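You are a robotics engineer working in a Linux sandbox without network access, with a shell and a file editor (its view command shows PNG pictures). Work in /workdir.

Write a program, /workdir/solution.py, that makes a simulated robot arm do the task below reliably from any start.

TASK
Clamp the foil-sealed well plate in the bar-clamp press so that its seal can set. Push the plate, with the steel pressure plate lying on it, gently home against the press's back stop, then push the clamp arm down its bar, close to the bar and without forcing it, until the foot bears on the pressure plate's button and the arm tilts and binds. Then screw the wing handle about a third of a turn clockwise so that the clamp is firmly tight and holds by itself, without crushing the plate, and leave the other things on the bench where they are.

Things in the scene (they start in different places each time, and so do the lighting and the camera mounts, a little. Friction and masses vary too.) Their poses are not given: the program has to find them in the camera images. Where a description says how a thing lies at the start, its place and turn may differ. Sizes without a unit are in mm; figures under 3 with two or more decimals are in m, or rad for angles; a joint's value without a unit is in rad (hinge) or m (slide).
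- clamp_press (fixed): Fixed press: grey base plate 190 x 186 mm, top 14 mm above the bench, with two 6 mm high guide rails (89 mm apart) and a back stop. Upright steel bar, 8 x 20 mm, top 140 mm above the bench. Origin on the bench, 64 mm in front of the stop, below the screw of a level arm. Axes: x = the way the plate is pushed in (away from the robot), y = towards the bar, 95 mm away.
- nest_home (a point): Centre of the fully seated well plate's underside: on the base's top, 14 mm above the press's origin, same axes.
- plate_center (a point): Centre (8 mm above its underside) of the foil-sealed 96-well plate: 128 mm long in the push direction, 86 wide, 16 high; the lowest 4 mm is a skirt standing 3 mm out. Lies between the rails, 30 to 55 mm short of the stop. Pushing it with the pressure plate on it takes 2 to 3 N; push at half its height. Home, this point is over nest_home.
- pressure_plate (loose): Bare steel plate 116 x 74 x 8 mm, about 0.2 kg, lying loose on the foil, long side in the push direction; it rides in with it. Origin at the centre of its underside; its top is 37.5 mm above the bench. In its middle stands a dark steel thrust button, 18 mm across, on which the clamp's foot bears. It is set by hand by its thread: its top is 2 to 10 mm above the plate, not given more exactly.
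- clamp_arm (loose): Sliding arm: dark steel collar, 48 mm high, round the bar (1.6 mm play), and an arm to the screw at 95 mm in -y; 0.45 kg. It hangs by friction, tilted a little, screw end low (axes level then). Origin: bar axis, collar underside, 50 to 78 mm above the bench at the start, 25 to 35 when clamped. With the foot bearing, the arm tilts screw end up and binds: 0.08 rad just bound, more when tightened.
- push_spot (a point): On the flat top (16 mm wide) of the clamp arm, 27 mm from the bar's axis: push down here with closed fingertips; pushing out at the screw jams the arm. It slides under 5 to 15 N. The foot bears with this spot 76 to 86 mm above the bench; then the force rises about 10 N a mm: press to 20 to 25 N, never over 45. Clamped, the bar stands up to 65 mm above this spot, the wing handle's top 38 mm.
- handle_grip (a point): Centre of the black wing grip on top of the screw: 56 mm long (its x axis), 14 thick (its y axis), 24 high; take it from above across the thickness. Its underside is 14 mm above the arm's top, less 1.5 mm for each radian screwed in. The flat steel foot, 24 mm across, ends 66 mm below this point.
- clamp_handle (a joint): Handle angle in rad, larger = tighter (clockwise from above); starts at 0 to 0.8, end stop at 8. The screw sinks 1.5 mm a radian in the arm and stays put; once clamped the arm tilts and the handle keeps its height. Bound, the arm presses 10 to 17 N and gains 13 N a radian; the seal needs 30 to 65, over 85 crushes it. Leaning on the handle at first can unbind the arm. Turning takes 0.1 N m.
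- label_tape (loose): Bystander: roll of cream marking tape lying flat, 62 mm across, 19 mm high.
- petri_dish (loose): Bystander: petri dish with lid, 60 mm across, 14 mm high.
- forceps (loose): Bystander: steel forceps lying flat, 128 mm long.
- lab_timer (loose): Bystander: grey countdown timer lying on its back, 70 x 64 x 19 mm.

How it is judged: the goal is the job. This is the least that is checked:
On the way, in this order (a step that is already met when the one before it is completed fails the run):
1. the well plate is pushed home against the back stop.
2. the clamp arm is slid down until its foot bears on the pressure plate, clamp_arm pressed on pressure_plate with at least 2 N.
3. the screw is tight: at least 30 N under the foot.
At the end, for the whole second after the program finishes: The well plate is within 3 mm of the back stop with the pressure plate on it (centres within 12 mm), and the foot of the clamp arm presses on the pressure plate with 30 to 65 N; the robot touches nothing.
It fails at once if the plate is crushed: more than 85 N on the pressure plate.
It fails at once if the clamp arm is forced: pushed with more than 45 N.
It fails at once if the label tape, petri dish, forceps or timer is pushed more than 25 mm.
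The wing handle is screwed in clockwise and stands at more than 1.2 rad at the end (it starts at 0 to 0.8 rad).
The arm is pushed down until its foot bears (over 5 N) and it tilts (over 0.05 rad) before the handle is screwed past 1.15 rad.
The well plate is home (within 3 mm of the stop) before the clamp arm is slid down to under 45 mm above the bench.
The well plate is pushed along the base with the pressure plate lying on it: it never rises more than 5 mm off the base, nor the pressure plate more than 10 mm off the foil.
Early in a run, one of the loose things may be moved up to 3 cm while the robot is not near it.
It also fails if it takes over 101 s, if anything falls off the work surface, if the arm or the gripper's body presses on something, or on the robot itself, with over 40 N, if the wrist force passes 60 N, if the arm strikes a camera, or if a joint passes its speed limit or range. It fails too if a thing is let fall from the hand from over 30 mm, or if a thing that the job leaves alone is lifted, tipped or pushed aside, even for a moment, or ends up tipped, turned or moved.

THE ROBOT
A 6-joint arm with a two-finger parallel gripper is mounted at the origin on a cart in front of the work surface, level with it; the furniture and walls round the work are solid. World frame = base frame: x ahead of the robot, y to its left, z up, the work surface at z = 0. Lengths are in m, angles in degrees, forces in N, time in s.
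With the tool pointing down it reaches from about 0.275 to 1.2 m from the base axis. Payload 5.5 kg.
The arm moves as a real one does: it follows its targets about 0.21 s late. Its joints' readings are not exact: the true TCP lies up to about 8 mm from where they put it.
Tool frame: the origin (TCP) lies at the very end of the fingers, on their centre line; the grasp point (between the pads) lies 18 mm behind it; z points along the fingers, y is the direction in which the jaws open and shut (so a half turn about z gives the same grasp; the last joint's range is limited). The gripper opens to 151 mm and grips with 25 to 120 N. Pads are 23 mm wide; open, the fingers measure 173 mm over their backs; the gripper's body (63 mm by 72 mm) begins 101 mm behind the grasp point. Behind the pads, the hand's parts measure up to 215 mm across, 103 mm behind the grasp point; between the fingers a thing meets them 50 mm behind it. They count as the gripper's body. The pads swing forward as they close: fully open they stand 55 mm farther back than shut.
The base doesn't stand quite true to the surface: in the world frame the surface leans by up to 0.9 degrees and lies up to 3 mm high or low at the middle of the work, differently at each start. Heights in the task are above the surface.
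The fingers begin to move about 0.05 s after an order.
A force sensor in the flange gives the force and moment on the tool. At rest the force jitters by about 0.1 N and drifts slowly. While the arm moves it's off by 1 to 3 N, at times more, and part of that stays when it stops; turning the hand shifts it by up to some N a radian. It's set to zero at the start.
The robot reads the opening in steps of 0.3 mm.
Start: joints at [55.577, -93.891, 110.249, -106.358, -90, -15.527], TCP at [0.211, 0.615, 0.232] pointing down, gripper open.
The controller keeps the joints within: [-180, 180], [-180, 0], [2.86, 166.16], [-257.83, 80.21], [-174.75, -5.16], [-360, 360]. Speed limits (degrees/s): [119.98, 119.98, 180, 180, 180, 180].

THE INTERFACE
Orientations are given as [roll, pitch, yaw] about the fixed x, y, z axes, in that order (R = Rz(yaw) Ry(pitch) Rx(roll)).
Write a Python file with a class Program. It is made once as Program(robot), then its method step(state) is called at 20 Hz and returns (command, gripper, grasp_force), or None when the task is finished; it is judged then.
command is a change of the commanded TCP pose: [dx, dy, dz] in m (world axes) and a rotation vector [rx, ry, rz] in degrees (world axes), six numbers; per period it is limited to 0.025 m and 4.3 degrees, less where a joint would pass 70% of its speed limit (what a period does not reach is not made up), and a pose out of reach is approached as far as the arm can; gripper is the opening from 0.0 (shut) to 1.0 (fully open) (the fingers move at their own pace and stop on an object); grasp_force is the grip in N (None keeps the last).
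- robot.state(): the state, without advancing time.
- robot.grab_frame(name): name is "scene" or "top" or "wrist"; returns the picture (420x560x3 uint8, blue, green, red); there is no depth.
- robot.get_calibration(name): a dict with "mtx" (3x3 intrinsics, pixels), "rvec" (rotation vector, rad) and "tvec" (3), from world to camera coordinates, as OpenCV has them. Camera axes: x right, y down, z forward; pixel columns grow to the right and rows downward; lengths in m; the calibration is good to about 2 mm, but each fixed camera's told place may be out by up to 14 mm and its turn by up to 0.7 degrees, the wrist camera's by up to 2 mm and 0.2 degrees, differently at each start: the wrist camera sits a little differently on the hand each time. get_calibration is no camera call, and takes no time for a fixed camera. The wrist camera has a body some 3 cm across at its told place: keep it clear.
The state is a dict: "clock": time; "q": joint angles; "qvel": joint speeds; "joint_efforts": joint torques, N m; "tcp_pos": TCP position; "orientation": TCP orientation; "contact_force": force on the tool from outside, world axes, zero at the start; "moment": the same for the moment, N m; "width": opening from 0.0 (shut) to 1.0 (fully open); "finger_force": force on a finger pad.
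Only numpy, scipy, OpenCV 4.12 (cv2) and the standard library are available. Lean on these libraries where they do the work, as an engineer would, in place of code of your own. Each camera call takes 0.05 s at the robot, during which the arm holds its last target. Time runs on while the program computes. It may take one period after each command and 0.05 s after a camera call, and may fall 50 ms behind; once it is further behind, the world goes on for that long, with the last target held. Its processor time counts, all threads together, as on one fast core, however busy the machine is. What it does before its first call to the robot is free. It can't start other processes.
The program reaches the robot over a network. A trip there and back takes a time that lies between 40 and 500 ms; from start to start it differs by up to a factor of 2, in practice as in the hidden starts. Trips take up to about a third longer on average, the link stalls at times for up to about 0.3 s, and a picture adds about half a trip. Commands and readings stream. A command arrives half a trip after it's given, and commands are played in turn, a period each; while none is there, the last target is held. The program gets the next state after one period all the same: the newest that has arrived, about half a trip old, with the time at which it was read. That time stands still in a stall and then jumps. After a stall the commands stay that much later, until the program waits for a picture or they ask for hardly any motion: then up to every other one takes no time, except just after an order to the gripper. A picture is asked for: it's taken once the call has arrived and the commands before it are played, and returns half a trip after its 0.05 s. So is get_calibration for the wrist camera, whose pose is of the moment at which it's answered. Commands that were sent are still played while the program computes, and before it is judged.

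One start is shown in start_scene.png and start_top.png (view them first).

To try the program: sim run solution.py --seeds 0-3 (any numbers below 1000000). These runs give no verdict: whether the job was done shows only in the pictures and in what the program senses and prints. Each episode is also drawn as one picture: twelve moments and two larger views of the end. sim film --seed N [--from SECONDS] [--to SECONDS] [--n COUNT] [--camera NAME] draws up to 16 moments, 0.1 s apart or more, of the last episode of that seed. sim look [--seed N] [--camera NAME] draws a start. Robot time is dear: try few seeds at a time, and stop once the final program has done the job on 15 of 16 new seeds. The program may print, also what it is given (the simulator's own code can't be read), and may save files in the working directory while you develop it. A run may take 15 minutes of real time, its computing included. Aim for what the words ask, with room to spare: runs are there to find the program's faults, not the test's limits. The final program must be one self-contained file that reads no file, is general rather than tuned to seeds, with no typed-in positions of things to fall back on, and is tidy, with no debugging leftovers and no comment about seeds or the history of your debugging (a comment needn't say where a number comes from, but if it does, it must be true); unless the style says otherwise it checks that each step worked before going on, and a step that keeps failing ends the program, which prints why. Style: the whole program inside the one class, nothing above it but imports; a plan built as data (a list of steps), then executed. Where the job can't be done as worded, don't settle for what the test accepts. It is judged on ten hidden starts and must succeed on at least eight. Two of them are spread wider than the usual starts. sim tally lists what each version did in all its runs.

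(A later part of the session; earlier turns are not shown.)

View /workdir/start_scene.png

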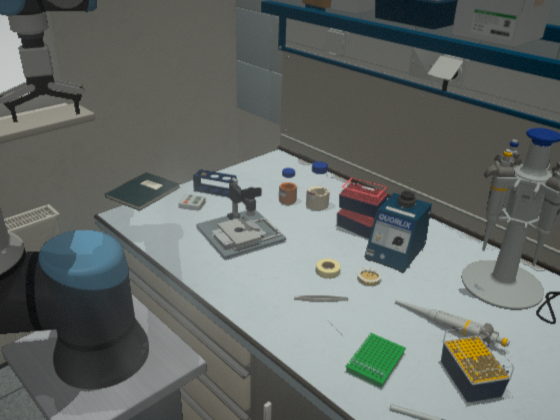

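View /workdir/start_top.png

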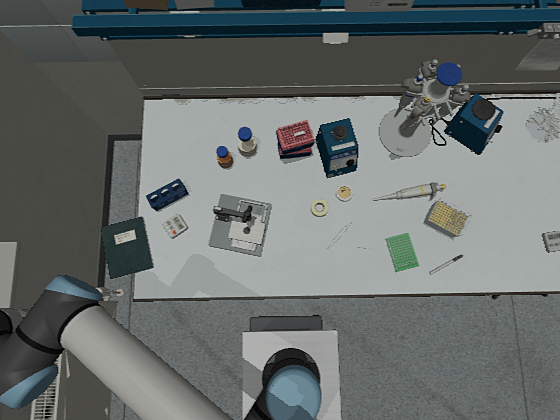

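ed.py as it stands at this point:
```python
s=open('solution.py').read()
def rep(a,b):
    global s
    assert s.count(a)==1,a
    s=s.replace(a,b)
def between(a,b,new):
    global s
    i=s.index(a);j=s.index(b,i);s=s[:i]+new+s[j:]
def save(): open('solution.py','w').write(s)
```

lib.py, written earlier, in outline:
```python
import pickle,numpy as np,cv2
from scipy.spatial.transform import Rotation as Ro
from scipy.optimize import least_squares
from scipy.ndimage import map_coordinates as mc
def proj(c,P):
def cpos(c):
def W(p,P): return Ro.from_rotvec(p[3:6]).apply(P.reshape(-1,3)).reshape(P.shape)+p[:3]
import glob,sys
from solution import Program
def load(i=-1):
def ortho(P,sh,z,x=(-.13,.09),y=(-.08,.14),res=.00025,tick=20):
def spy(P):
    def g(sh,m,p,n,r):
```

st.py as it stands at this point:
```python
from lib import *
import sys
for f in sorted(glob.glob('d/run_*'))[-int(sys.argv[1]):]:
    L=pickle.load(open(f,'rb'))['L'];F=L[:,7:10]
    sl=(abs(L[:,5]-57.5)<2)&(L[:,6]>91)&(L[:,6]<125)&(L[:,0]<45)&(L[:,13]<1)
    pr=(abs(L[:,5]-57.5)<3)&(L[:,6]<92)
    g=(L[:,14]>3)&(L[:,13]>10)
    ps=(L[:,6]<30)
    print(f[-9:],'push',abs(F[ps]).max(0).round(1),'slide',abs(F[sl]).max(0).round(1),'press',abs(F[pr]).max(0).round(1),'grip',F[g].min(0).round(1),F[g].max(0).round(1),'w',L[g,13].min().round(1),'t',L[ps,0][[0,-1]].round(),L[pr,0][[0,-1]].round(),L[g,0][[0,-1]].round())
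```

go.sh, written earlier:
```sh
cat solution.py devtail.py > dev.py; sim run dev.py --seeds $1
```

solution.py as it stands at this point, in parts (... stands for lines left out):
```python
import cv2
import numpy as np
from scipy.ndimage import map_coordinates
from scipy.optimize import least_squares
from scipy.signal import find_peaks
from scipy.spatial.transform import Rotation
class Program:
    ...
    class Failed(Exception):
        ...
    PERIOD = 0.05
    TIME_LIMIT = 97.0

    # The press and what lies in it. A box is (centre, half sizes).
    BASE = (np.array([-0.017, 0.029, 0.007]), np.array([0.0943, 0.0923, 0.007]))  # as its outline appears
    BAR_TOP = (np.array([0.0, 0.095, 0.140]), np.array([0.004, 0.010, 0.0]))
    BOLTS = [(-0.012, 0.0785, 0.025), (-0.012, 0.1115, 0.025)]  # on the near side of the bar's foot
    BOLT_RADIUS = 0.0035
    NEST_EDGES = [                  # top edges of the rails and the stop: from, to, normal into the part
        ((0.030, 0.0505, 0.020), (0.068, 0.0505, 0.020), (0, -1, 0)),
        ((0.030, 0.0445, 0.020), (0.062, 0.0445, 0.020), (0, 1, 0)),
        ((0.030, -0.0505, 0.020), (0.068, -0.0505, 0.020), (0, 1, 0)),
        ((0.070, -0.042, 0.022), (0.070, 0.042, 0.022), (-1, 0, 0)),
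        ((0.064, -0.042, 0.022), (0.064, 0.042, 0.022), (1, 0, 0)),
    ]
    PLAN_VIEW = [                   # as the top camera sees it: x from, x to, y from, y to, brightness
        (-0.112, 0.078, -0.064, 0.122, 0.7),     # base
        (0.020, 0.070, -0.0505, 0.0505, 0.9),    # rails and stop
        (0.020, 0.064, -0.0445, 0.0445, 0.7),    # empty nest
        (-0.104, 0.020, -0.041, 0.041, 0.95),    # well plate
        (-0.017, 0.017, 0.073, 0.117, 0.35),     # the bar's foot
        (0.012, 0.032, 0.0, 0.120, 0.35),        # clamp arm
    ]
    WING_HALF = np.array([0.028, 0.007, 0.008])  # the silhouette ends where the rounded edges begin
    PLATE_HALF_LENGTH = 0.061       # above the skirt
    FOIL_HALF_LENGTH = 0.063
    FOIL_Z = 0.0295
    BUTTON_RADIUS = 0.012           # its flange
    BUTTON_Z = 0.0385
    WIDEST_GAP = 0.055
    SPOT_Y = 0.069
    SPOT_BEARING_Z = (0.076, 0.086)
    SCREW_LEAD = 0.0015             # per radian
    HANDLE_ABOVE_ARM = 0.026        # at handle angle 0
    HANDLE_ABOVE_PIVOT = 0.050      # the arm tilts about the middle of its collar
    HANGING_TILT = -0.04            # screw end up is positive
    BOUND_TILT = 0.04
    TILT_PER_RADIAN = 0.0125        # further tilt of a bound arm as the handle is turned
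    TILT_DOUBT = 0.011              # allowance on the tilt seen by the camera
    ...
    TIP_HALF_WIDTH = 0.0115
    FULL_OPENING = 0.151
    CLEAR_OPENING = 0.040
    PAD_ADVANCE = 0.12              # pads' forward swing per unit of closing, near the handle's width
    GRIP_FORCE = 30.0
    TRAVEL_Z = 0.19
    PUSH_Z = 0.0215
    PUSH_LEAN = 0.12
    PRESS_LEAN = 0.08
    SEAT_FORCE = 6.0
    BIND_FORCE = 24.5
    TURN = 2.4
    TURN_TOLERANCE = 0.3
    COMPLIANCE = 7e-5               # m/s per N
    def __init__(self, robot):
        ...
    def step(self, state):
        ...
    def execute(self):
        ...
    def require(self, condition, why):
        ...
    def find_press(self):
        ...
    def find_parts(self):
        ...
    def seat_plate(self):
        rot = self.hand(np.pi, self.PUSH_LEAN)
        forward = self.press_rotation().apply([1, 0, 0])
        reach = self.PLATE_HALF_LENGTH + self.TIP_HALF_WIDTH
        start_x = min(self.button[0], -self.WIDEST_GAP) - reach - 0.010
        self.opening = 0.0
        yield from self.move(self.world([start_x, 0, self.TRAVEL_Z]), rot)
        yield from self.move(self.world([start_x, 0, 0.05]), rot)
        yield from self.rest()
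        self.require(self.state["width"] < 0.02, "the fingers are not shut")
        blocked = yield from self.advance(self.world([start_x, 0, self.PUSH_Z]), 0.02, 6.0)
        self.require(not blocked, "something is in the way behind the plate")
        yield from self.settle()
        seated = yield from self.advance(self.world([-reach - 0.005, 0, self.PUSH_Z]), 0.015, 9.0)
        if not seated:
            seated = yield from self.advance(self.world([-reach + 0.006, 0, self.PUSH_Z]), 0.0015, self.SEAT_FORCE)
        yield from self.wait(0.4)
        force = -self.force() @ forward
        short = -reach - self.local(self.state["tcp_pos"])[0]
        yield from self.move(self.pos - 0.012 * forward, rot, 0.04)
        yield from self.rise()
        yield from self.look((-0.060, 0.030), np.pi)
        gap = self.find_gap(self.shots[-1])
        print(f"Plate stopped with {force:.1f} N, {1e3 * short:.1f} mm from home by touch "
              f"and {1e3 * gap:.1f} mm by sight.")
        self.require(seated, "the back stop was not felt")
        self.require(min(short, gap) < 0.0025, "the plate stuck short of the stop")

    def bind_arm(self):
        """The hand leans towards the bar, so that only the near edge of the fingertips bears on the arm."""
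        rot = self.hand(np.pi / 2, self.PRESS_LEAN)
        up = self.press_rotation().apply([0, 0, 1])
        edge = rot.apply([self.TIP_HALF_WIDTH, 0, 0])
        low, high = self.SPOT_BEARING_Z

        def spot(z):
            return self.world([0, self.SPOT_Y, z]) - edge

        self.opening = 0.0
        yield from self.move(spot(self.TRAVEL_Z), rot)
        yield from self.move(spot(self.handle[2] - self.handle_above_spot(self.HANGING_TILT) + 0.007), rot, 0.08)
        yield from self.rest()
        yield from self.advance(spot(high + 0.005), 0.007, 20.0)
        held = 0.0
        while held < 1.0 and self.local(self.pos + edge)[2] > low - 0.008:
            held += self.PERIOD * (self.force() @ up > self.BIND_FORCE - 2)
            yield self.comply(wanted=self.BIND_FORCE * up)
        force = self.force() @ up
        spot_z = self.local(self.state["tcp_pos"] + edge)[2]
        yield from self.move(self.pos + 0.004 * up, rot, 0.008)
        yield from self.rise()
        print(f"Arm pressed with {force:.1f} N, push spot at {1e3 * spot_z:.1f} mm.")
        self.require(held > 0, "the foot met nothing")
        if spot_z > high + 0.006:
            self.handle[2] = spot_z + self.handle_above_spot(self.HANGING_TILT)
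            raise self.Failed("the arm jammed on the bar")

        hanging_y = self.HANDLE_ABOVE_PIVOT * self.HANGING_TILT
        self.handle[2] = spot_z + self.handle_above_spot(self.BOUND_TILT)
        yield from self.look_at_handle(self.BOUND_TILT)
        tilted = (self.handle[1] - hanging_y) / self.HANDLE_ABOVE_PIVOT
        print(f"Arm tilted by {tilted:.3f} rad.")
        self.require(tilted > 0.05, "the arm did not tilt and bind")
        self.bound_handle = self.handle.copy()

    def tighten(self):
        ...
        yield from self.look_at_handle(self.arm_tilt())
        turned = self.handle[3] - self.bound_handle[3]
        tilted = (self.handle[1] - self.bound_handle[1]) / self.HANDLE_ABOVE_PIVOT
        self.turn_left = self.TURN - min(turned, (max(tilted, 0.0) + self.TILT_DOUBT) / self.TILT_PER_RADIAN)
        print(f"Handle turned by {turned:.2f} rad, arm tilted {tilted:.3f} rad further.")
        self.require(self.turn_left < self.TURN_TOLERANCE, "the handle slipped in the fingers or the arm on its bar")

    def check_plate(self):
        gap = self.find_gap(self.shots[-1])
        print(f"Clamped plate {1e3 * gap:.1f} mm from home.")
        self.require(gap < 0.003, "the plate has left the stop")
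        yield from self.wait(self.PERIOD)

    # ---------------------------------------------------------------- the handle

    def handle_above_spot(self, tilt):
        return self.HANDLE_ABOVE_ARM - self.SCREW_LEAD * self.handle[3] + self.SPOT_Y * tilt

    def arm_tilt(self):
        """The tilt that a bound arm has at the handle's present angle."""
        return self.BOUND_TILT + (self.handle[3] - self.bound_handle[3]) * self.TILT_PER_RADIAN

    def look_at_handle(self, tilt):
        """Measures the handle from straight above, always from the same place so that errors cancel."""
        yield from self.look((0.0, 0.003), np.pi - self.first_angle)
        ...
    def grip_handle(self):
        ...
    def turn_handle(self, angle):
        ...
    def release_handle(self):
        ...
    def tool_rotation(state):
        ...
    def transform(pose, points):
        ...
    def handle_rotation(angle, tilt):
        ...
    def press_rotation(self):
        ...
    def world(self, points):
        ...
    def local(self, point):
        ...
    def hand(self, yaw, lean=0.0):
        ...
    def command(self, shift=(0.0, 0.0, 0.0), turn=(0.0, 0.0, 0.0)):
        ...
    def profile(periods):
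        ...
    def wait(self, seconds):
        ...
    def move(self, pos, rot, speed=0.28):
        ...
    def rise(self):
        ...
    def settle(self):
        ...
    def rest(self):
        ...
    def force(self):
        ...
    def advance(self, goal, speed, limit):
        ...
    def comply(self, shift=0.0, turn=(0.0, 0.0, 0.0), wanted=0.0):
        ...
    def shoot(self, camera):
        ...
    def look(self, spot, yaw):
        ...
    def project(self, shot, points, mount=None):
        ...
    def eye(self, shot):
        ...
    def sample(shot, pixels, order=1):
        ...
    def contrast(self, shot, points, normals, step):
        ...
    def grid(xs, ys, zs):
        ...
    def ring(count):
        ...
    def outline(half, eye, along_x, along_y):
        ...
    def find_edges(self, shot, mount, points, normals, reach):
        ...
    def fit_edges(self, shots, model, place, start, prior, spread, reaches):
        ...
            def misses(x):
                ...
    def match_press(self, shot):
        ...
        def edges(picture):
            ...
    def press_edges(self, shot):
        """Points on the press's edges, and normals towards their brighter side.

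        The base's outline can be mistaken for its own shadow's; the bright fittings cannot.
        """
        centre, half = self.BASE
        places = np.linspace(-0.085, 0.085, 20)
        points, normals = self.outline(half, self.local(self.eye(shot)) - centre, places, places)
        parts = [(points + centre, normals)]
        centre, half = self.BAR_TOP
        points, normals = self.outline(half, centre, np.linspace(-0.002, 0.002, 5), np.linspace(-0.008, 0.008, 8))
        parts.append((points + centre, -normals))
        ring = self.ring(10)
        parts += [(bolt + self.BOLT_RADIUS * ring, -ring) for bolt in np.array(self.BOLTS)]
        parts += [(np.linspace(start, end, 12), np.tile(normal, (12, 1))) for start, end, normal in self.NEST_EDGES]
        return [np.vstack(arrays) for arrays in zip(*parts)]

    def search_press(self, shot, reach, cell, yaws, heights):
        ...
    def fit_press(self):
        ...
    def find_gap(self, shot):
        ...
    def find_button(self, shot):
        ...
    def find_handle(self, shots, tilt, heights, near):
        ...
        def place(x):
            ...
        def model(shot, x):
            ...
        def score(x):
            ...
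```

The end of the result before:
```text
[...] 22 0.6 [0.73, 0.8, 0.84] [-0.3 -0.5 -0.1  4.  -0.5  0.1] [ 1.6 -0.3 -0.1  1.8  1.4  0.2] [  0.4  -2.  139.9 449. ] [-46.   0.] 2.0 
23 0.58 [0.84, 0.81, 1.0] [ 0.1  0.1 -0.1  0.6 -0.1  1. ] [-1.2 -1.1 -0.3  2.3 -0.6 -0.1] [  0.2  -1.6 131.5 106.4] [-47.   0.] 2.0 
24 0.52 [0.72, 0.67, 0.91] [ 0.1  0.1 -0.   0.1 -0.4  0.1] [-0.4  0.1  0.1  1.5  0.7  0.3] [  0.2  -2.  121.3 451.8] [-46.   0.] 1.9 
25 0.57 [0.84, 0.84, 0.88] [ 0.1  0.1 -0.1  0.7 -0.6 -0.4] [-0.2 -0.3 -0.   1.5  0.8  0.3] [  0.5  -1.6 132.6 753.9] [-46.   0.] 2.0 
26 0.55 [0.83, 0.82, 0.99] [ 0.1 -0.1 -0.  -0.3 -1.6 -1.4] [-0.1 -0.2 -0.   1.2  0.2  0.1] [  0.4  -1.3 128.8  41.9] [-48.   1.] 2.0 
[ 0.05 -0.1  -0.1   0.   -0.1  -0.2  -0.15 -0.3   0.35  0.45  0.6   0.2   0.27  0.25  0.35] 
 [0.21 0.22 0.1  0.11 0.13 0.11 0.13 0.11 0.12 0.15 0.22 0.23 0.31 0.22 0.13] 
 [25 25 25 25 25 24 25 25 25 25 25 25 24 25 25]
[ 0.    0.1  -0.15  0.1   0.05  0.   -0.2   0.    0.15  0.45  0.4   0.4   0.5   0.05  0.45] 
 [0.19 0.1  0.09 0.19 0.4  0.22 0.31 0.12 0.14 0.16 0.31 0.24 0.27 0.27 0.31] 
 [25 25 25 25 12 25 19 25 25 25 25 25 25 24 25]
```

```bash
cd /workdir; python3 - <<'E'
from ed import *
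import ed
rep("BOLT_RADIUS = 0.0035","BOLT_RADIUS = 0.0031")
i=ed.s.index("    NEST_EDGES");j=ed.s.index("    PLAN_VIEW")
ed.s=ed.s[:i]+ed.s[i:j].replace("0.0505","0.0501").replace("0.0445","0.0449").replace("0.070,","0.0698,").replace("0.064,","0.0644,")+ed.s[j:]
rep("    SPOT_Y = 0.069\n","    SPOT_Y = 0.073                  # where the fingertips' near edge bears on the arm\n")
between("        yield from self.advance(spot(high + 0.005)","        force = self.force() @ up\n",'''        held = 0.0
        while held < 0.6 and (z := self.local(self.pos + edge)[2]) > low - 0.008:
            # The force at a sudden stop grows with the command's lead over the hand, so that is capped.
            # Side force would lock the collar, so the hand gives way to it all the way down.
            cap = (0.0018 if z > high + 0.003 else 0.0012) - 4e-5 * (self.force() @ up)
            feed = np.clip(cap - (self.state["tcp_pos"] - self.pos) @ up, 0, 0.003 * self.PERIOD)
            yield self.comply(-feed * up, wanted=self.BIND_FORCE * up)
            held = held + self.PERIOD if np.linalg.norm(self.force() - self.BIND_FORCE * up) < 3.5 else 0.0
''')
between("        gap = self.find_gap(self.shots[-1])\n        print(f\"Plate stopped","    def bind_arm",'''        gap = self.find_gap(self.shots[-1])
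        print(f"Plate stopped with {force:.1f} N, {1e3 * short:.1f} mm from home by touch; {self.gap_text(gap)}.")
        self.require(seated, "the back stop was not felt")
        self.require(min(short, short if gap is None else gap) < 0.0025, "the plate stuck short of the stop")

''')
between("    def check_plate","    # ---------------------------------------------------------------- the handle",'''    def check_plate(self):
        gap = self.find_gap(self.shots[-1])
        if gap is None or gap >= 0.003:
            yield from self.look((-0.060, 0.030), np.pi / 2)
            gap = self.find_gap(self.shots[-1])
        print(f"Clamped; {self.gap_text(gap)}.")
        self.require(gap is None or gap < 0.003, "the plate has left the stop")

    @staticmethod
    def gap_text(gap):
        return "the plate's end is lost in shadow" if gap is None else f"the plate is seen {1e3 * gap:.1f} mm from home"

''')
save()
E
sh go.sh 202,206,301,200 | grep -v -e " fit " -e drawn; cat > st.py <<'E'
from lib import *
for f in sorted(glob.glob('d/run_*'))[-int(sys.argv[1]):]:
    L=pickle.load(open(f,'rb'))['L'];F=L[:,7:10]
    on=(abs(L[:,5]-61.5)<2.5)&(L[:,13]<1)&(L[:,0]>20)&(L[:,6]<130)
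    g=(L[:,14]>3)&(L[:,13]>10)
    print(f[-9:],'grip',F[g].min(0).round(1),F[g].max(0).round(1))
    print(' '.join('%.0fs:%.0f(%.0f,%.0f,%.0f)'%(r[0],r[6],*r[7:10]) for r in L[on][::14]))
E
python3 st.py 4
```

```text
seed 202: ran (81.87 s, 1.5 s of it while the program computed)
  peaks (forces smoothed over 0.04 s; joint_speed as a share of its limit): {'wrist_N': 25.21, 'joint_speed': 0.4}
  printed:
    Press near [ 0.578 -0.021], match 0.53.
    Button at x -47, y 0 mm; handle 133 mm high at 0.12 rad.
    Plate stopped with 11.3 N, 0.6 mm from home by touch; the plate is seen 0.0 mm from home.
    Arm pressed with 22.6 N, push spot at 79.8 mm.
    Arm tilted by 0.091 rad.
    Handle turned by 2.36 rad, arm tilted 0.031 rad further.
    Clamped; the plate is seen 0.3 mm from home.
    Done after 79.9 s.
    log 1799221970071
seed 206: ran (78.29 s, 1.42 s of it while the program computed)
  peaks (forces smoothed over 0.04 s; joint_speed as a share of its limit): {'wrist_N': 24.06, 'joint_speed': 0.47}
  printed:
    Press near [ 0.53  -0.001], match 0.52.
    Button at x -35, y 0 mm; handle 141 mm high at 0.65 rad.
    Plate stopped with 10.2 N, 0.9 mm from home by touch; the plate is seen 0.0 mm from home.
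    Arm pressed with 22.8 N, push spot at 77.7 mm.
    Arm tilted by 0.094 rad.
    Handle turned by 2.37 rad, arm tilted 0.029 rad further.
    Clamped; the plate is seen 0.3 mm from home.
    Done after 76.5 s.
    log 1799221970117
seed 301: ran (84.33 s, 1.61 s of it while the program computed)
  peaks (forces smoothed over 0.04 s; joint_speed as a share of its limit): {'wrist_N': 22.96, 'joint_speed': 0.42}
  printed:
    Press near [ 0.636 -0.069], match 0.44.
    Button at x -34, y 1 mm; handle 138 mm high at 0.77 rad.
    Plate stopped with 11.0 N, 0.4 mm from home by touch; the plate is seen 0.3 mm from home.
    Arm pressed with 22.7 N, push spot at 76.5 mm.
    Arm tilted by 0.094 rad.
    Handle turned by 2.36 rad, arm tilted 0.024 rad further.
    Clamped; the plate is seen 0.0 mm from home.
    Done after 82.5 s.
    log 1799221970073
seed 200: ran (80.44 s, 1.35 s of it while the program computed)
  peaks (forces smoothed over 0.04 s; joint_speed as a share of its limit): {'wrist_N': 23.47, 'joint_speed': 0.42}
  printed:
    Press near [0.567 0.17 ], match 0.54.
    Button at x -40, y 1 mm; handle 132 mm high at 0.11 rad.
    Plate stopped with 11.0 N, 0.9 mm from home by touch; the plate is seen 0.5 mm from home.
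    Arm pressed with 22.8 N, push spot at 81.3 mm.
    Arm tilted by 0.088 rad.
    Handle turned by 2.36 rad, arm tilted 0.030 rad further.
    Clamped; the plate is seen 1.0 mm from home.
    Done after 78.5 s.
    log 1799221970070
4 run
70070.pkl grip [-4.1 -3.5 -8.5] [0.5 1.1 2.2]
30s:130(0,-1,1) 31s:117(0,-0,-0) 32s:116(0,-0,0) 32s:113(-0,-0,0) 33s:111(-1,-1,3) 34s:108(0,-1,3) 35s:106(-0,-1,2) 35s:104(0,-1,2) 36s:102(0,-1,3) 37s:99(0,-1,3) 37s:97(-0,-1,4) 38s:95(0,-1,4) 39s:93(-0,-1,4) 39s:91(-0,-1,4) 40s:90(-1,-1,4) 41s:88(0,0,0) 42s:86(0,-0,0) 42s:84(0,-1,0) 43s:83(-5,-2,12) 44s:82(-8,-3,22) 44s:82(-6,-2,21) 45s:82(-5,-1,21) 46s:82(-4,-1,22) 46s:82(-4,-1,22) 47s:82(-3,-1,22) 48s:82(-3,-1,22) 49s:82(-2,-0,23) 49s:83(0,-0,0) 50s:129(0,0,0)
70071.pkl grip [-4.7 -3.6 -9. ] [0.5 2.7 2.1]
31s:128(-0,0,-0) 32s:118(-0,-0,-0) 32s:117(0,-0,0) 33s:114(0,0,1) 34s:112(0,1,5) 35s:110(-1,1,8) 35s:108(-0,1,6) 36s:106(-0,1,6) 37s:105(-1,1,8) 37s:103(-1,0,7) 38s:101(-0,0,6) 39s:99(-0,1,5) 39s:98(-1,0,7) 40s:96(-1,0,8) 41s:94(-1,0,7) 42s:93(-0,0,7) 42s:91(-1,0,7) 43s:90(-1,1,9) 44s:89(-1,1,8) 44s:88(-1,0,7) 45s:87(0,-0,0) 46s:85(0,0,0) 46s:83(0,-0,0) 47s:81(-4,1,9) 48s:81(-9,3,23) 49s:81(-6,2,21) 49s:81(-5,2,20) 50s:81(-4,2,21) 51s:81(-4,2,22) 51s:81(-3,1,22) 52s:81(-3,1,22) 53s:81(-2,1,23) 53s:81(1,-1,14) 54s:85(1,-0,-1)
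70073.pkl grip [-4.8 -2.3 -8.5] [0.  1.5 1.8]
31s:130(0,-0,0) 32s:124(0,0,0) 33s:123(0,-0,0) 34s:120(-0,-0,-0) 34s:117(0,-0,-0) 35s:115(-1,1,8) 36s:113(-1,1,8) 36s:111(-1,1,6) 37s:109(-0,1,5) 38s:108(0,1,5) 38s:106(-0,0,5) 39s:104(-1,1,6) 40s:102(-1,1,7) 41s:100(-1,1,6) 41s:98(-0,1,6) 42s:96(-0,1,6) 43s:94(-1,1,8) 43s:92(-0,0,5) 44s:90(-1,1,7) 45s:89(-1,1,7) 45s:88(-0,1,6) 46s:87(-0,0,6) 47s:86(-0,1,7) 48s:85(-0,1,5) 48s:84(-1,1,6) 49s:82(0,0,-0) 50s:80(0,0,0) 50s:78(-2,2,5) 51s:78(-8,5,21) 52s:78(-6,4,20) 52s:78(-5,3,20) 53s:78(-4,2,20) 54s:77(-4,2,21) 55s:77(-3,2,22) 55s:77(-3,2,22) 56s:77(-2,2,22) 57s:77(-2,2,23) 57s:78(2,-0,7) 58s:99(-0,-1,-1)
70117.pkl grip [-3.8 -2.6 -1.1] [0.4 1.8 1.9]
30s:130(-0,0,-0) 31s:127(0,0,0) 32s:125(-0,-0,0) 32s:122(0,-0,0) 33s:118(-0,-0,2) 34s:116(1,0,3) 34s:114(-0,-0,4) 35s:111(-0,-0,5) 36s:109(-0,-0,4) 36s:106(-0,-0,5) 37s:104(-0,-0,3) 38s:101(-0,0,5) 39s:99(0,-0,4) 39s:97(-0,0,5) 40s:94(0,-0,4) 41s:92(-0,-0,3) 41s:90(-0,-0,3) 42s:88(-1,-0,4) 43s:87(-0,-0,4) 43s:85(0,-0,0) 44s:83(0,-0,0) 45s:81(1,0,1) 46s:79(-6,1,14) 46s:79(-8,1,23) 47s:79(-6,1,21) 48s:79(-5,1,21) 48s:79(-4,1,22) 49s:79(-3,1,22) 50s:79(-3,1,22) 50s:79(-2,1,22) 51s:79(-2,1,22) 52s:81(1,-0,-0)
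```

```bash
cd /workdir; python3 - <<'E'
from ed import *
rep("            held = held + self.PERIOD if np.linalg.norm(self.force() - self.BIND_FORCE * up) < 3.5 else 0.0\n",
"            held = held + self.PERIOD if np.linalg.norm(self.force() - self.BIND_FORCE * up) < 4.5 else 0.0\n")
save()
E
awk 'length>120' solution.py; sed -n 1,245p solution.py; sim run solution.py --seeds 400-407 | grep -v drawn
```

```text
import cv2
import numpy as np
from scipy.ndimage import map_coordinates
from scipy.optimize import least_squares
from scipy.signal import find_peaks
from scipy.spatial.transform import Rotation


class Program:
    """Seats a well plate in the bar-clamp press, slides the clamp arm down and tightens it.

    Units are m, rad, N and s. Places are in the press's frame unless called world.
    Each step of the plan is a generator of motion commands; it raises Failed if its check fails.
    """

    class Failed(Exception):
        """A step did not reach its result."""

    PERIOD = 0.05
    TIME_LIMIT = 97.0

    # The press and what lies in it. A box is (centre, half sizes).
    BASE = (np.array([-0.017, 0.029, 0.007]), np.array([0.0943, 0.0923, 0.007]))  # as its outline appears
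    BAR_TOP = (np.array([0.0, 0.095, 0.140]), np.array([0.004, 0.010, 0.0]))
    BOLTS = [(-0.012, 0.0785, 0.025), (-0.012, 0.1115, 0.025)]  # on the near side of the bar's foot
    BOLT_RADIUS = 0.0031
    NEST_EDGES = [                  # top edges of the rails and the stop: from, to, normal into the part
        ((0.030, 0.0501, 0.020), (0.068, 0.0501, 0.020), (0, -1, 0)),
        ((0.030, 0.0449, 0.020), (0.062, 0.0449, 0.020), (0, 1, 0)),
        ((0.030, -0.0501, 0.020), (0.068, -0.0501, 0.020), (0, 1, 0)),
        ((0.0698, -0.042, 0.022), (0.0698, 0.042, 0.022), (-1, 0, 0)),
        ((0.0644, -0.042, 0.022), (0.0644, 0.042, 0.022), (1, 0, 0)),
    ]
    PLAN_VIEW = [                   # as the top camera sees it: x from, x to, y from, y to, brightness
        (-0.112, 0.078, -0.064, 0.122, 0.7),     # base
        (0.020, 0.070, -0.0505, 0.0505, 0.9),    # rails and stop
        (0.020, 0.064, -0.0445, 0.0445, 0.7),    # empty nest
        (-0.104, 0.020, -0.041, 0.041, 0.95),    # well plate
        (-0.017, 0.017, 0.073, 0.117, 0.35),     # the bar's foot
        (0.012, 0.032, 0.0, 0.120, 0.35),        # clamp arm
    ]
    WING_HALF = np.array([0.028, 0.007, 0.008])  # the silhouette ends where the rounded edges begin
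    PLATE_HALF_LENGTH = 0.061       # above the skirt
    FOIL_HALF_LENGTH = 0.063
    FOIL_Z = 0.0295
    BUTTON_RADIUS = 0.012           # its flange
    BUTTON_Z = 0.0385
    WIDEST_GAP = 0.055
    SPOT_Y = 0.073                  # where the fingertips' near edge bears on the arm
    SPOT_BEARING_Z = (0.076, 0.086)
    SCREW_LEAD = 0.0015             # per radian
    HANDLE_ABOVE_ARM = 0.026        # at handle angle 0
    HANDLE_ABOVE_PIVOT = 0.050      # the arm tilts about the middle of its collar
    HANGING_TILT = -0.04            # screw end up is positive
    BOUND_TILT = 0.04
    TILT_PER_RADIAN = 0.0125        # further tilt of a bound arm as the handle is turned
    TILT_DOUBT = 0.011              # allowance on the tilt seen by the camera

    # The hand and how it is used.
    TIP_HALF_WIDTH = 0.0115
    FULL_OPENING = 0.151
    CLEAR_OPENING = 0.040
    PAD_ADVANCE = 0.12              # pads' forward swing per unit of closing, near the handle's width
    GRIP_FORCE = 30.0
    TRAVEL_Z = 0.19
    PUSH_Z = 0.0215
    PUSH_LEAN = 0.12
    PRESS_LEAN = 0.08
    SEAT_FORCE = 6.0
    BIND_FORCE = 24.5
    TURN = 2.4
    TURN_TOLERANCE = 0.3
    COMPLIANCE = 7e-5               # m/s per N

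    def __init__(self, robot):
        self.robot = robot
        self.plan = [
            # (what, step, tries)
            ("find the press", self.find_press, 3),
            ("find the button and the handle", self.find_parts, 2),
            ("push the plate home", self.seat_plate, 2),
            ("slide the clamp arm down", self.bind_arm, 2),
            ("tighten the handle", self.tighten, 2),
            ("confirm that the plate is still home", self.check_plate, 1),
        ]
        self.commands = self.execute()
        self.state = None
        self.stale = 0
        self.pos = self.rot = None      # commanded TCP pose, world
        self.opening = 1.0
        self.rest_readings = []         # (tool rotation, force) with the hand free and still
        self.tool_bias = np.zeros(3)
        self.force_zero = np.zeros(3)
        self.press = None               # world position and rotation vector
        self.mount = np.zeros(6)        # correction of the wrist camera's told pose
        self.top_shot = None
        self.tried_centres = []         # places in the top view already taken for the press
        self.shots = []                 # wrist pictures
        self.button = None              # x, y before the push
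        self.handle = None              # x, y, z and clockwise angle
        self.bound_handle = None        # the same, as seen with the arm just bound
        self.first_angle = None         # the handle's angle at the start
        self.turn_left = self.TURN
        self.eye_offset = None          # wrist camera's place in the tool frame

    # ---------------------------------------------------------------- execution

    def step(self, state):
        if self.state is None:
            self.pos = np.array(state["tcp_pos"])
            self.rot = self.tool_rotation(state)
        else:
            self.stale = self.stale + 1 if state["clock"] <= self.state["clock"] else 0
        self.state = state
        if state["clock"] > self.TIME_LIMIT:
            print("Stopped: out of time.")
            return None
        command = next(self.commands, None)
        return None if command is None else (command, self.opening, self.GRIP_FORCE)

    def execute(self):
        for what, action, tries in self.plan:
            for attempt in range(1, tries + 1):
                try:
                    yield from action()
                    break
                except self.Failed as why:
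                    print(f"Try {attempt} to {what} failed: {why}.")
                    yield from self.rise()
            else:
                print(f"Stopped: could not {what}.")
                return
        print(f"Done after {self.state['clock']:.1f} s.")

    def require(self, condition, why):
        if not condition:
            raise self.Failed(why)

    # ---------------------------------------------------------------- steps

    def find_press(self):
        """The top view says where to look; two wrist views a quarter turn apart give the press's
        pose and the wrist camera's mounting error. Another try looks at the next likeliest place."""
        self.shots, self.mount = [], np.zeros(6)
        yield from self.rest()
        self.top_shot = self.top_shot or self.shoot("top")
        self.press, score = self.match_press(self.top_shot)
        print(f"Press near {self.press[:2].round(3)}, match {score:.2f}.")
        self.require(score > 0.2, "nothing in the top view looks like it")
        yield from self.look((-0.012, 0.072), np.pi / 2)
        self.search_press(self.shots[0], 0.042, 0.003, np.radians(np.arange(-6, 7, 1.5)), [0.0])
        self.search_press(self.shots[0], 0.009, 0.0015, np.radians([-1, 0, 1]), [-0.008, -0.003, 0.002])
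        self.fit_press()
        yield from self.look((-0.060, 0.030), np.pi)
        self.fit_press()

    def find_parts(self):
        if self.button is not None:
            yield from self.look((-0.075, 0.0), np.pi)
        self.button = self.find_button(self.shots[-1])
        self.handle = self.find_handle(self.shots, self.HANGING_TILT, (0.112, 0.165), 0.4)
        self.first_angle = self.handle[3]
        print(f"Button at x {1e3 * self.button[0]:.0f}, y {1e3 * self.button[1]:.0f} mm; "
              f"handle {1e3 * self.handle[2]:.0f} mm high at {self.handle[3]:.2f} rad.")
        self.require(abs(self.button[1]) < 0.012, "the pressure plate's button is not in line with the screw")

    def seat_plate(self):
        rot = self.hand(np.pi, self.PUSH_LEAN)
        forward = self.press_rotation().apply([1, 0, 0])
        reach = self.PLATE_HALF_LENGTH + self.TIP_HALF_WIDTH
        start_x = min(self.button[0], -self.WIDEST_GAP) - reach - 0.010
        self.opening = 0.0
        yield from self.move(self.world([start_x, 0, self.TRAVEL_Z]), rot)
        yield from self.move(self.world([start_x, 0, 0.05]), rot)
        yield from self.rest()
        self.require(self.state["width"] < 0.02, "the fingers are not shut")
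        blocked = yield from self.advance(self.world([start_x, 0, self.PUSH_Z]), 0.02, 6.0)
        self.require(not blocked, "something is in the way behind the plate")
        yield from self.settle()
        seated = yield from self.advance(self.world([-reach - 0.005, 0, self.PUSH_Z]), 0.015, 9.0)
        if not seated:
            seated = yield from self.advance(self.world([-reach + 0.006, 0, self.PUSH_Z]), 0.0015, self.SEAT_FORCE)
        yield from self.wait(0.4)
        force = -self.force() @ forward
        short = -reach - self.local(self.state["tcp_pos"])[0]
        yield from self.move(self.pos - 0.012 * forward, rot, 0.04)
        yield from self.rise()
        yield from self.look((-0.060, 0.030), np.pi)
        gap = self.find_gap(self.shots[-1])
        print(f"Plate stopped with {force:.1f} N, {1e3 * short:.1f} mm from home by touch; {self.gap_text(gap)}.")
        self.require(seated, "the back stop was not felt")
        self.require(min(short, short if gap is None else gap) < 0.0025, "the plate stuck short of the stop")

    def bind_arm(self):
        """The hand leans towards the bar, so that only the near edge of the fingertips bears on the arm."""
        rot = self.hand(np.pi / 2, self.PRESS_LEAN)
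        up = self.press_rotation().apply([0, 0, 1])
        edge = rot.apply([self.TIP_HALF_WIDTH, 0, 0])
        low, high = self.SPOT_BEARING_Z

        def spot(z):
            return self.world([0, self.SPOT_Y, z]) - edge

        self.opening = 0.0
        yield from self.move(spot(self.TRAVEL_Z), rot)
        yield from self.move(spot(self.handle[2] - self.handle_above_spot(self.HANGING_TILT) + 0.007), rot, 0.08)
        yield from self.rest()
        held = 0.0
        while held < 0.6 and (z := self.local(self.pos + edge)[2]) > low - 0.008:
            # The force at a sudden stop grows with the command's lead over the hand, so that is capped.
            # Side force would lock the collar, so the hand gives way to it all the way down.
            cap = (0.0018 if z > high + 0.003 else 0.0012) - 4e-5 * (self.force() @ up)
            feed = np.clip(cap - (self.state["tcp_pos"] - self.pos) @ up, 0, 0.003 * self.PERIOD)
            yield self.comply(-feed * up, wanted=self.BIND_FORCE * up)
            held = held + self.PERIOD if np.linalg.norm(self.force() - self.BIND_FORCE * up) < 4.5 else 0.0
        force = self.force() @ up
        spot_z = self.local(self.state["tcp_pos"] + edge)[2]
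        yield from self.move(self.pos + 0.004 * up, rot, 0.008)
        yield from self.rise()
        print(f"Arm pressed with {force:.1f} N, push spot at {1e3 * spot_z:.1f} mm.")
        self.require(held > 0, "the foot met nothing")
        if spot_z > high + 0.006:
            self.handle[2] = spot_z + self.handle_above_spot(self.HANGING_TILT)
            raise self.Failed("the arm jammed on the bar")

        hanging_y = self.HANDLE_ABOVE_PIVOT * self.HANGING_TILT
        self.handle[2] = spot_z + self.handle_above_spot(self.BOUND_TILT)
        yield from self.look_at_handle(self.BOUND_TILT)
        tilted = (self.handle[1] - hanging_y) / self.HANDLE_ABOVE_PIVOT
        print(f"Arm tilted by {tilted:.3f} rad.")
        self.require(tilted > 0.05, "the arm did not tilt and bind")
        self.bound_handle = self.handle.copy()

    def tighten(self):
        """The clamp's force is judged by the turn, as far as the arm's growing tilt bears it out."""
        if self.turn_left >= self.TURN_TOLERANCE:
            yield from self.grip_handle()
            yield from self.turn_handle(self.turn_left)
            self.turn_left = 0.0
            yield from self.release_handle()
        yield from self.look_at_handle(self.arm_tilt())
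        turned = self.handle[3] - self.bound_handle[3]
        tilted = (self.handle[1] - self.bound_handle[1]) / self.HANDLE_ABOVE_PIVOT
        self.turn_left = self.TURN - min(turned, (max(tilted, 0.0) + self.TILT_DOUBT) / self.TILT_PER_RADIAN)
        print(f"Handle turned by {turned:.2f} rad, arm tilted {tilted:.3f} rad further.")
seed 400: ran (73.01 s, 1.57 s of it while the program computed)
  peaks (forces smoothed over 0.04 s; joint_speed as a share of its limit): {'wrist_N': 25.17, 'joint_speed': 0.5}
  printed:
    Press near [0.501 0.099], match 0.45.
    Button at x -45, y 0 mm; handle 121 mm high at 0.78 rad.
    Plate stopped with 11.1 N, 0.6 mm from home by touch; the plate is seen 0.3 mm from home.
    Arm pressed with 22.2 N, push spot at 79.0 mm.
    Arm tilted by 0.096 rad.
    Handle turned by 2.36 rad, arm tilted 0.027 rad further.
    Clamped; the plate is seen 0.0 mm from home.
    Done after 71.1 s.
seed 401: ran (70.99 s, 1.57 s of it while the program computed)
  peaks (forces smoothed over 0.04 s; joint_speed as a share of its limit): {'wrist_N': 24.2, 'joint_speed': 0.43}
  printed:
    Press near [0.5   0.089], match 0.45.
    Button at x -33, y 0 mm; handle 120 mm high at 0.40 rad.
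    Plate stopped with 10.5 N, 0.8 mm from home by touch; the plate is seen 0.5 mm from home.
    Arm pressed with 22.1 N, push spot at 79.1 mm.
    Arm tilted by 0.084 rad.
    Handle turned by 2.37 rad, arm tilted 0.030 rad further.
    Clamped; the plate is seen 0.5 mm from home.
    Done after 69.2 s.
seed 402: ran (70.35 s, 1.49 s of it while the program computed)
  peaks (forces smoothed over 0.04 s; joint_speed as a share of its limit): {'wrist_N': 23.8, 'joint_speed': 0.46}
  printed:
    Press near [0.449 0.191], match 0.40.
    Button at x -35, y 0 mm; handle 134 mm high at 0.48 rad.
    Plate stopped with 10.6 N, 0.9 mm from home by touch; the plate is seen 0.3 mm from home.
    Arm pressed with 22.2 N, push spot at 83.2 mm.
    Arm tilted by 0.094 rad.
    Handle turned by 2.37 rad, arm tilted 0.032 rad further.
    Clamped; the plate is seen 0.3 mm from home.
    Done after 68.7 s.
seed 403: ran (73.76 s, 1.46 s of it while the program computed)
  peaks (forces smoothed over 0.04 s; joint_speed as a share of its limit): {'wrist_N': 23.39, 'joint_speed': 0.42}
  printed:
    Press near [0.515 0.185], match 0.50.
    Button at x -39, y 0 mm; handle 127 mm high at 0.19 rad.
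    Plate stopped with 10.1 N, 0.9 mm from home by touch; the plate is seen 0.0 mm from home.
    Arm pressed with 22.2 N, push spot at 76.5 mm.
    Arm tilted by 0.092 rad.
    Handle turned by 2.37 rad, arm tilted 0.029 rad further.
    Clamped; the plate is seen -0.2 mm from home.
    Done after 72.1 s.
seed 404: ran (76.84 s, 1.48 s of it while the program computed)
  peaks (forces smoothed over 0.04 s; joint_speed as a share of its limit): {'wrist_N': 24.34, 'joint_speed': 0.41}
  printed:
    Press near [0.584 0.016], match 0.53.
    Button at x -43, y 0 mm; handle 120 mm high at 0.33 rad.
    Plate stopped with 11.0 N, 0.8 mm from home by touch; the plate is seen -0.5 mm from home.
    Arm pressed with 22.1 N, push spot at 75.0 mm.
    Arm tilted by 0.093 rad.
    Handle turned by 2.37 rad, arm tilted 0.030 rad further.
    Clamped; the plate is seen 0.0 mm from home.
    Done after 74.9 s.
seed 405: ran (79.39 s, 1.53 s of it while the program computed)
  peaks (forces smoothed over 0.04 s; joint_speed as a share of its limit): {'wrist_N': 25.51, 'joint_speed': 0.4}
  printed:
    Press near [0.59  0.011], match 0.53.
    Button at x -38, y 0 mm; handle 127 mm high at 0.25 rad.
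    Plate stopped with 12.7 N, 0.5 mm from home by touch; the plate is seen -0.2 mm from home.
    Arm pressed with 22.1 N, push spot at 81.5 mm.
    Arm tilted by 0.093 rad.
    Handle turned by 2.36 rad, arm tilted 0.028 rad further.
    Clamped; the plate is seen -0.2 mm from home.
    Done after 77.3 s.
seed 406: ran (77.37 s, 1.52 s of it while the program computed)
  peaks (forces smoothed over 0.04 s; joint_speed as a share of its limit): {'wrist_N': 22.52, 'joint_speed': 0.45}
  printed:
    Press near [0.527 0.061], match 0.47.
    Button at x -32, y 0 mm; handle 138 mm high at 0.51 rad.
    Plate stopped with 9.9 N, 0.9 mm from home by touch; the plate is seen -0.5 mm from home.
    Arm pressed with 22.2 N, push spot at 79.3 mm.
    Arm tilted by 0.090 rad.
    Handle turned by 2.36 rad, arm tilted 0.028 rad further.
    Clamped; the plate is seen 0.3 mm from home.
    Done after 75.6 s.
seed 407: ran (80.28 s, 1.47 s of it while the program computed)
  peaks (forces smoothed over 0.04 s; joint_speed as a share of its limit): {'wrist_N': 24.17, 'joint_speed': 0.43}
  printed:
    Press near [0.557 0.076], match 0.52.
    Button at x -50, y 0 mm; handle 135 mm high at 0.32 rad.
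    Plate stopped with 11.0 N, 1.0 mm from home by touch; the plate is seen 0.5 mm from home.
    Arm pressed with 22.3 N, push spot at 79.4 mm.
    Arm tilted by 0.090 rad.
    Handle turned by 2.37 rad, arm tilted 0.029 rad further.
    Clamped; the plate is seen 0.3 mm from home.
    Done after 78.2 s.
8 run
```

```bash
cd /workdir; sim run solution.py --seeds 408-415 | grep -v drawn; python3 -c "
import cv2,glob,numpy as np
im=[cv2.imread(glob.glob(f'pics/film_*_{s}.png')[0]) for s in range(400,416)]
t=[np.hstack([i[675:925,170:430],cv2.resize(np.vstack([i[85:175,110:230],i[535:625,1010:1130]]),(200,250),interpolation=2)]) for i in im]
cv2.imwrite('m.png',np.vstack([np.hstack(t[k:k+4]) for k in range(0,16,4)]))"; sim tally
```

View /workdir/m.png

```text
seed 408: ran (77.32 s, 1.43 s of it while the program computed)
  peaks (forces smoothed over 0.04 s; joint_speed as a share of its limit): {'wrist_N': 24.14, 'joint_speed': 0.45}
  printed:
    Press near [ 0.479 -0.035], match 0.53.
    Button at x -42, y 0 mm; handle 141 mm high at 0.49 rad.
    Plate stopped with 10.8 N, 0.9 mm from home by touch; the plate is seen 0.3 mm from home.
    Arm pressed with 22.1 N, push spot at 79.5 mm.
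    Arm tilted by 0.088 rad.
    Handle turned by 2.37 rad, arm tilted 0.030 rad further.
    Clamped; the plate is seen 0.5 mm from home.
    Done after 75.5 s.
seed 409: ran (73.5 s, 1.51 s of it while the program computed)
  peaks (forces smoothed over 0.04 s; joint_speed as a share of its limit): {'wrist_N': 24.01, 'joint_speed': 0.41}
  printed:
    Press near [0.555 0.001], match 0.55.
    Button at x -49, y 0 mm; handle 131 mm high at 0.23 rad.
    Plate stopped with 10.6 N, 0.5 mm from home by touch; the plate is seen 0.3 mm from home.
    Arm pressed with 22.0 N, push spot at 82.4 mm.
    Arm tilted by 0.090 rad.
    Handle turned by 2.38 rad, arm tilted 0.027 rad further.
    Clamped; the plate is seen 0.0 mm from home.
    Done after 71.7 s.
seed 410: ran (71.73 s, 1.4 s of it while the program computed)
  peaks (forces smoothed over 0.04 s; joint_speed as a share of its limit): {'wrist_N': 24.58, 'joint_speed': 0.43}
  printed:
    Press near [0.482 0.151], match 0.53.
    Button at x -44, y 0 mm; handle 125 mm high at 0.11 rad.
    Plate stopped with 10.2 N, 0.9 mm from home by touch; the plate is seen 0.5 mm from home.
    Arm pressed with 21.7 N, push spot at 79.5 mm.
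    Arm tilted by 0.092 rad.
    Handle turned by 2.37 rad, arm tilted 0.032 rad further.
    Clamped; the plate is seen 0.3 mm from home.
    Done after 70.0 s.
seed 411: ran (72.6 s, 1.57 s of it while the program computed)
  peaks (forces smoothed over 0.04 s; joint_speed as a share of its limit): {'wrist_N': 23.76, 'joint_speed': 0.41}
  printed:
    Press near [0.513 0.247], match 0.45.
    Button at x -34, y 0 mm; handle 120 mm high at 0.05 rad.
    Plate stopped with 10.7 N, 1.0 mm from home by touch; the plate is seen 0.0 mm from home.
    Arm pressed with 22.0 N, push spot at 75.9 mm.
    Arm tilted by 0.095 rad.
    Handle turned by 2.36 rad, arm tilted 0.032 rad further.
    Clamped; the plate is seen -0.5 mm from home.
    Done after 70.8 s.
seed 412: ran (79.42 s, 1.5 s of it while the program computed)
  peaks (forces smoothed over 0.04 s; joint_speed as a share of its limit): {'wrist_N': 23.37, 'joint_speed': 0.41}
  printed:
    Press near [0.594 0.053], match 0.57.
    Button at x -39, y 1 mm; handle 127 mm high at 0.08 rad.
    Plate stopped with 10.7 N, 0.9 mm from home by touch; the plate is seen 0.8 mm from home.
    Arm pressed with 22.2 N, push spot at 77.9 mm.
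    Arm tilted by 0.095 rad.
    Handle turned by 2.36 rad, arm tilted 0.027 rad further.
    Clamped; the plate is seen 0.8 mm from home.
    Done after 77.6 s.
seed 413: ran (75.0 s, 1.41 s of it while the program computed)
  peaks (forces smoothed over 0.04 s; joint_speed as a share of its limit): {'wrist_N': 22.59, 'joint_speed': 0.41}
  printed:
    Press near [ 0.638 -0.005], match 0.52.
    Button at x -31, y 1 mm; handle 127 mm high at 0.16 rad.
    Plate stopped with 9.9 N, 1.0 mm from home by touch; the plate is seen 0.5 mm from home.
    Arm pressed with 21.9 N, push spot at 75.6 mm.
    Arm tilted by 0.089 rad.
    Handle turned by 2.37 rad, arm tilted 0.029 rad further.
    Clamped; the plate is seen -0.2 mm from home.
    Done after 73.2 s.
seed 414: ran (75.59 s, 1.4 s of it while the program computed)
  peaks (forces smoothed over 0.04 s; joint_speed as a share of its limit): {'wrist_N': 24.22, 'joint_speed': 0.43}
  printed:
    Press near [ 0.548 -0.02 ], match 0.49.
    Button at x -42, y 1 mm; handle 128 mm high at 0.44 rad.
    Plate stopped with 12.1 N, 0.6 mm from home by touch; the plate is seen 0.3 mm from home.
    Arm pressed with 22.4 N, push spot at 81.9 mm.
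    Arm tilted by 0.089 rad.
    Handle turned by 2.37 rad, arm tilted 0.033 rad further.
    Clamped; the plate is seen -0.2 mm from home.
    Done after 73.7 s.
seed 415: ran (78.68 s, 1.37 s of it while the program computed)
  peaks (forces smoothed over 0.04 s; joint_speed as a share of its limit): {'wrist_N': 24.13, 'joint_speed': 0.45}
  printed:
    Press near [0.579 0.062], match 0.52.
    Button at x -35, y 1 mm; handle 132 mm high at 0.64 rad.
    Plate stopped with 11.0 N, 0.8 mm from home by touch; the plate is seen 0.5 mm from home.
    Arm pressed with 22.3 N, push spot at 78.7 mm.
    Arm tilted by 0.091 rad.
    Handle turned by 2.37 rad, arm tilted 0.027 rad further.
    Clamped; the plate is seen 0.3 mm from home.
    Done after 76.8 s.
8 run
version 1, probe.py: 1 runs, on seeds 0; peak wrist force 0 N, highest fall 0 mm, largest shift of a thing to be left alone 0 mm
version 2, probe.py: 1 runs, on seeds 0; peak wrist force 2 N, highest fall 0 mm, largest shift of a thing to be left alone 0 mm
version 3, dev.py: 1 runs, on seeds 0; peak wrist force 16 N, highest fall 0 mm, largest shift of a thing to be left alone 0 mm
version 4, dev.py: 1 runs, on seeds 0; peak wrist force 30 N, highest fall 2 mm, largest shift of a thing to be left alone 0 mm
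version 5, dev.py: 1 runs, on seeds 1; peak wrist force 54 N, highest fall 2 mm, largest shift of a thing to be left alone 0 mm
version 6, dev.py: 4 runs, on seeds 2-5; peak wrist force 22 N, highest fall 2 mm, largest shift of a thing to be left alone 0 mm
version 7, solution.py: 6 runs, on seeds 100-105; peak wrist force 23 N, highest fall 2 mm, largest shift of a thing to be left alone 0 mm
version 8, solution.py: 8 runs, on seeds 200-207; peak wrist force 60 N, highest fall 2 mm, largest shift of a thing to be left alone 0 mm
version 9, dev.py: 2 runs, on seeds 202,206; peak wrist force 57 N, highest fall 2 mm, largest shift of a thing to be left alone 0 mm
version 10, dev.py: 20 runs, on seeds 100,102,200-201,203-205,207,300-311; peak wrist force 2 N, highest fall 0 mm, largest shift of a thing to be left alone 0 mm
version 11, dev.py: 4 runs, on seeds 200,202,206,301; peak wrist force 25 N, highest fall 2 mm, largest shift of a thing to be left alone 0 mm
version 12, solution.py as it stands: 16 runs, on seeds 400-415; peak wrist force 26 N, highest fall 2 mm, largest shift of a thing to be left alone 0 mm
```

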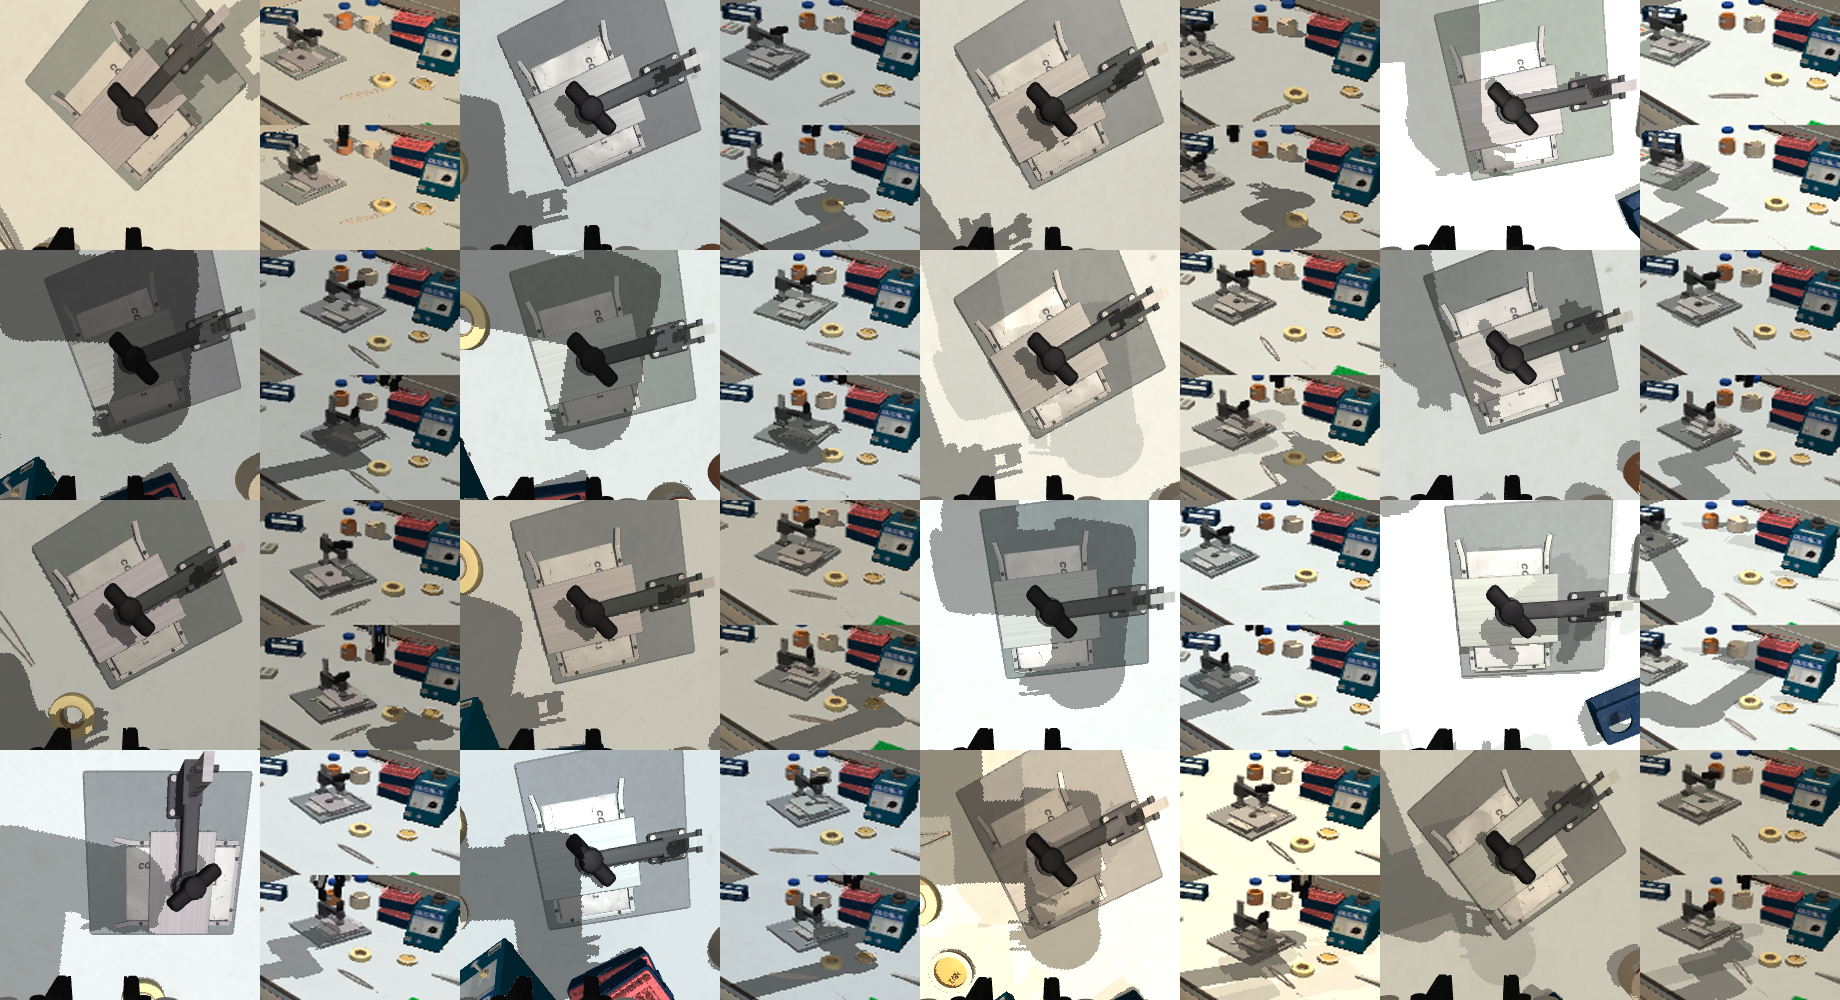

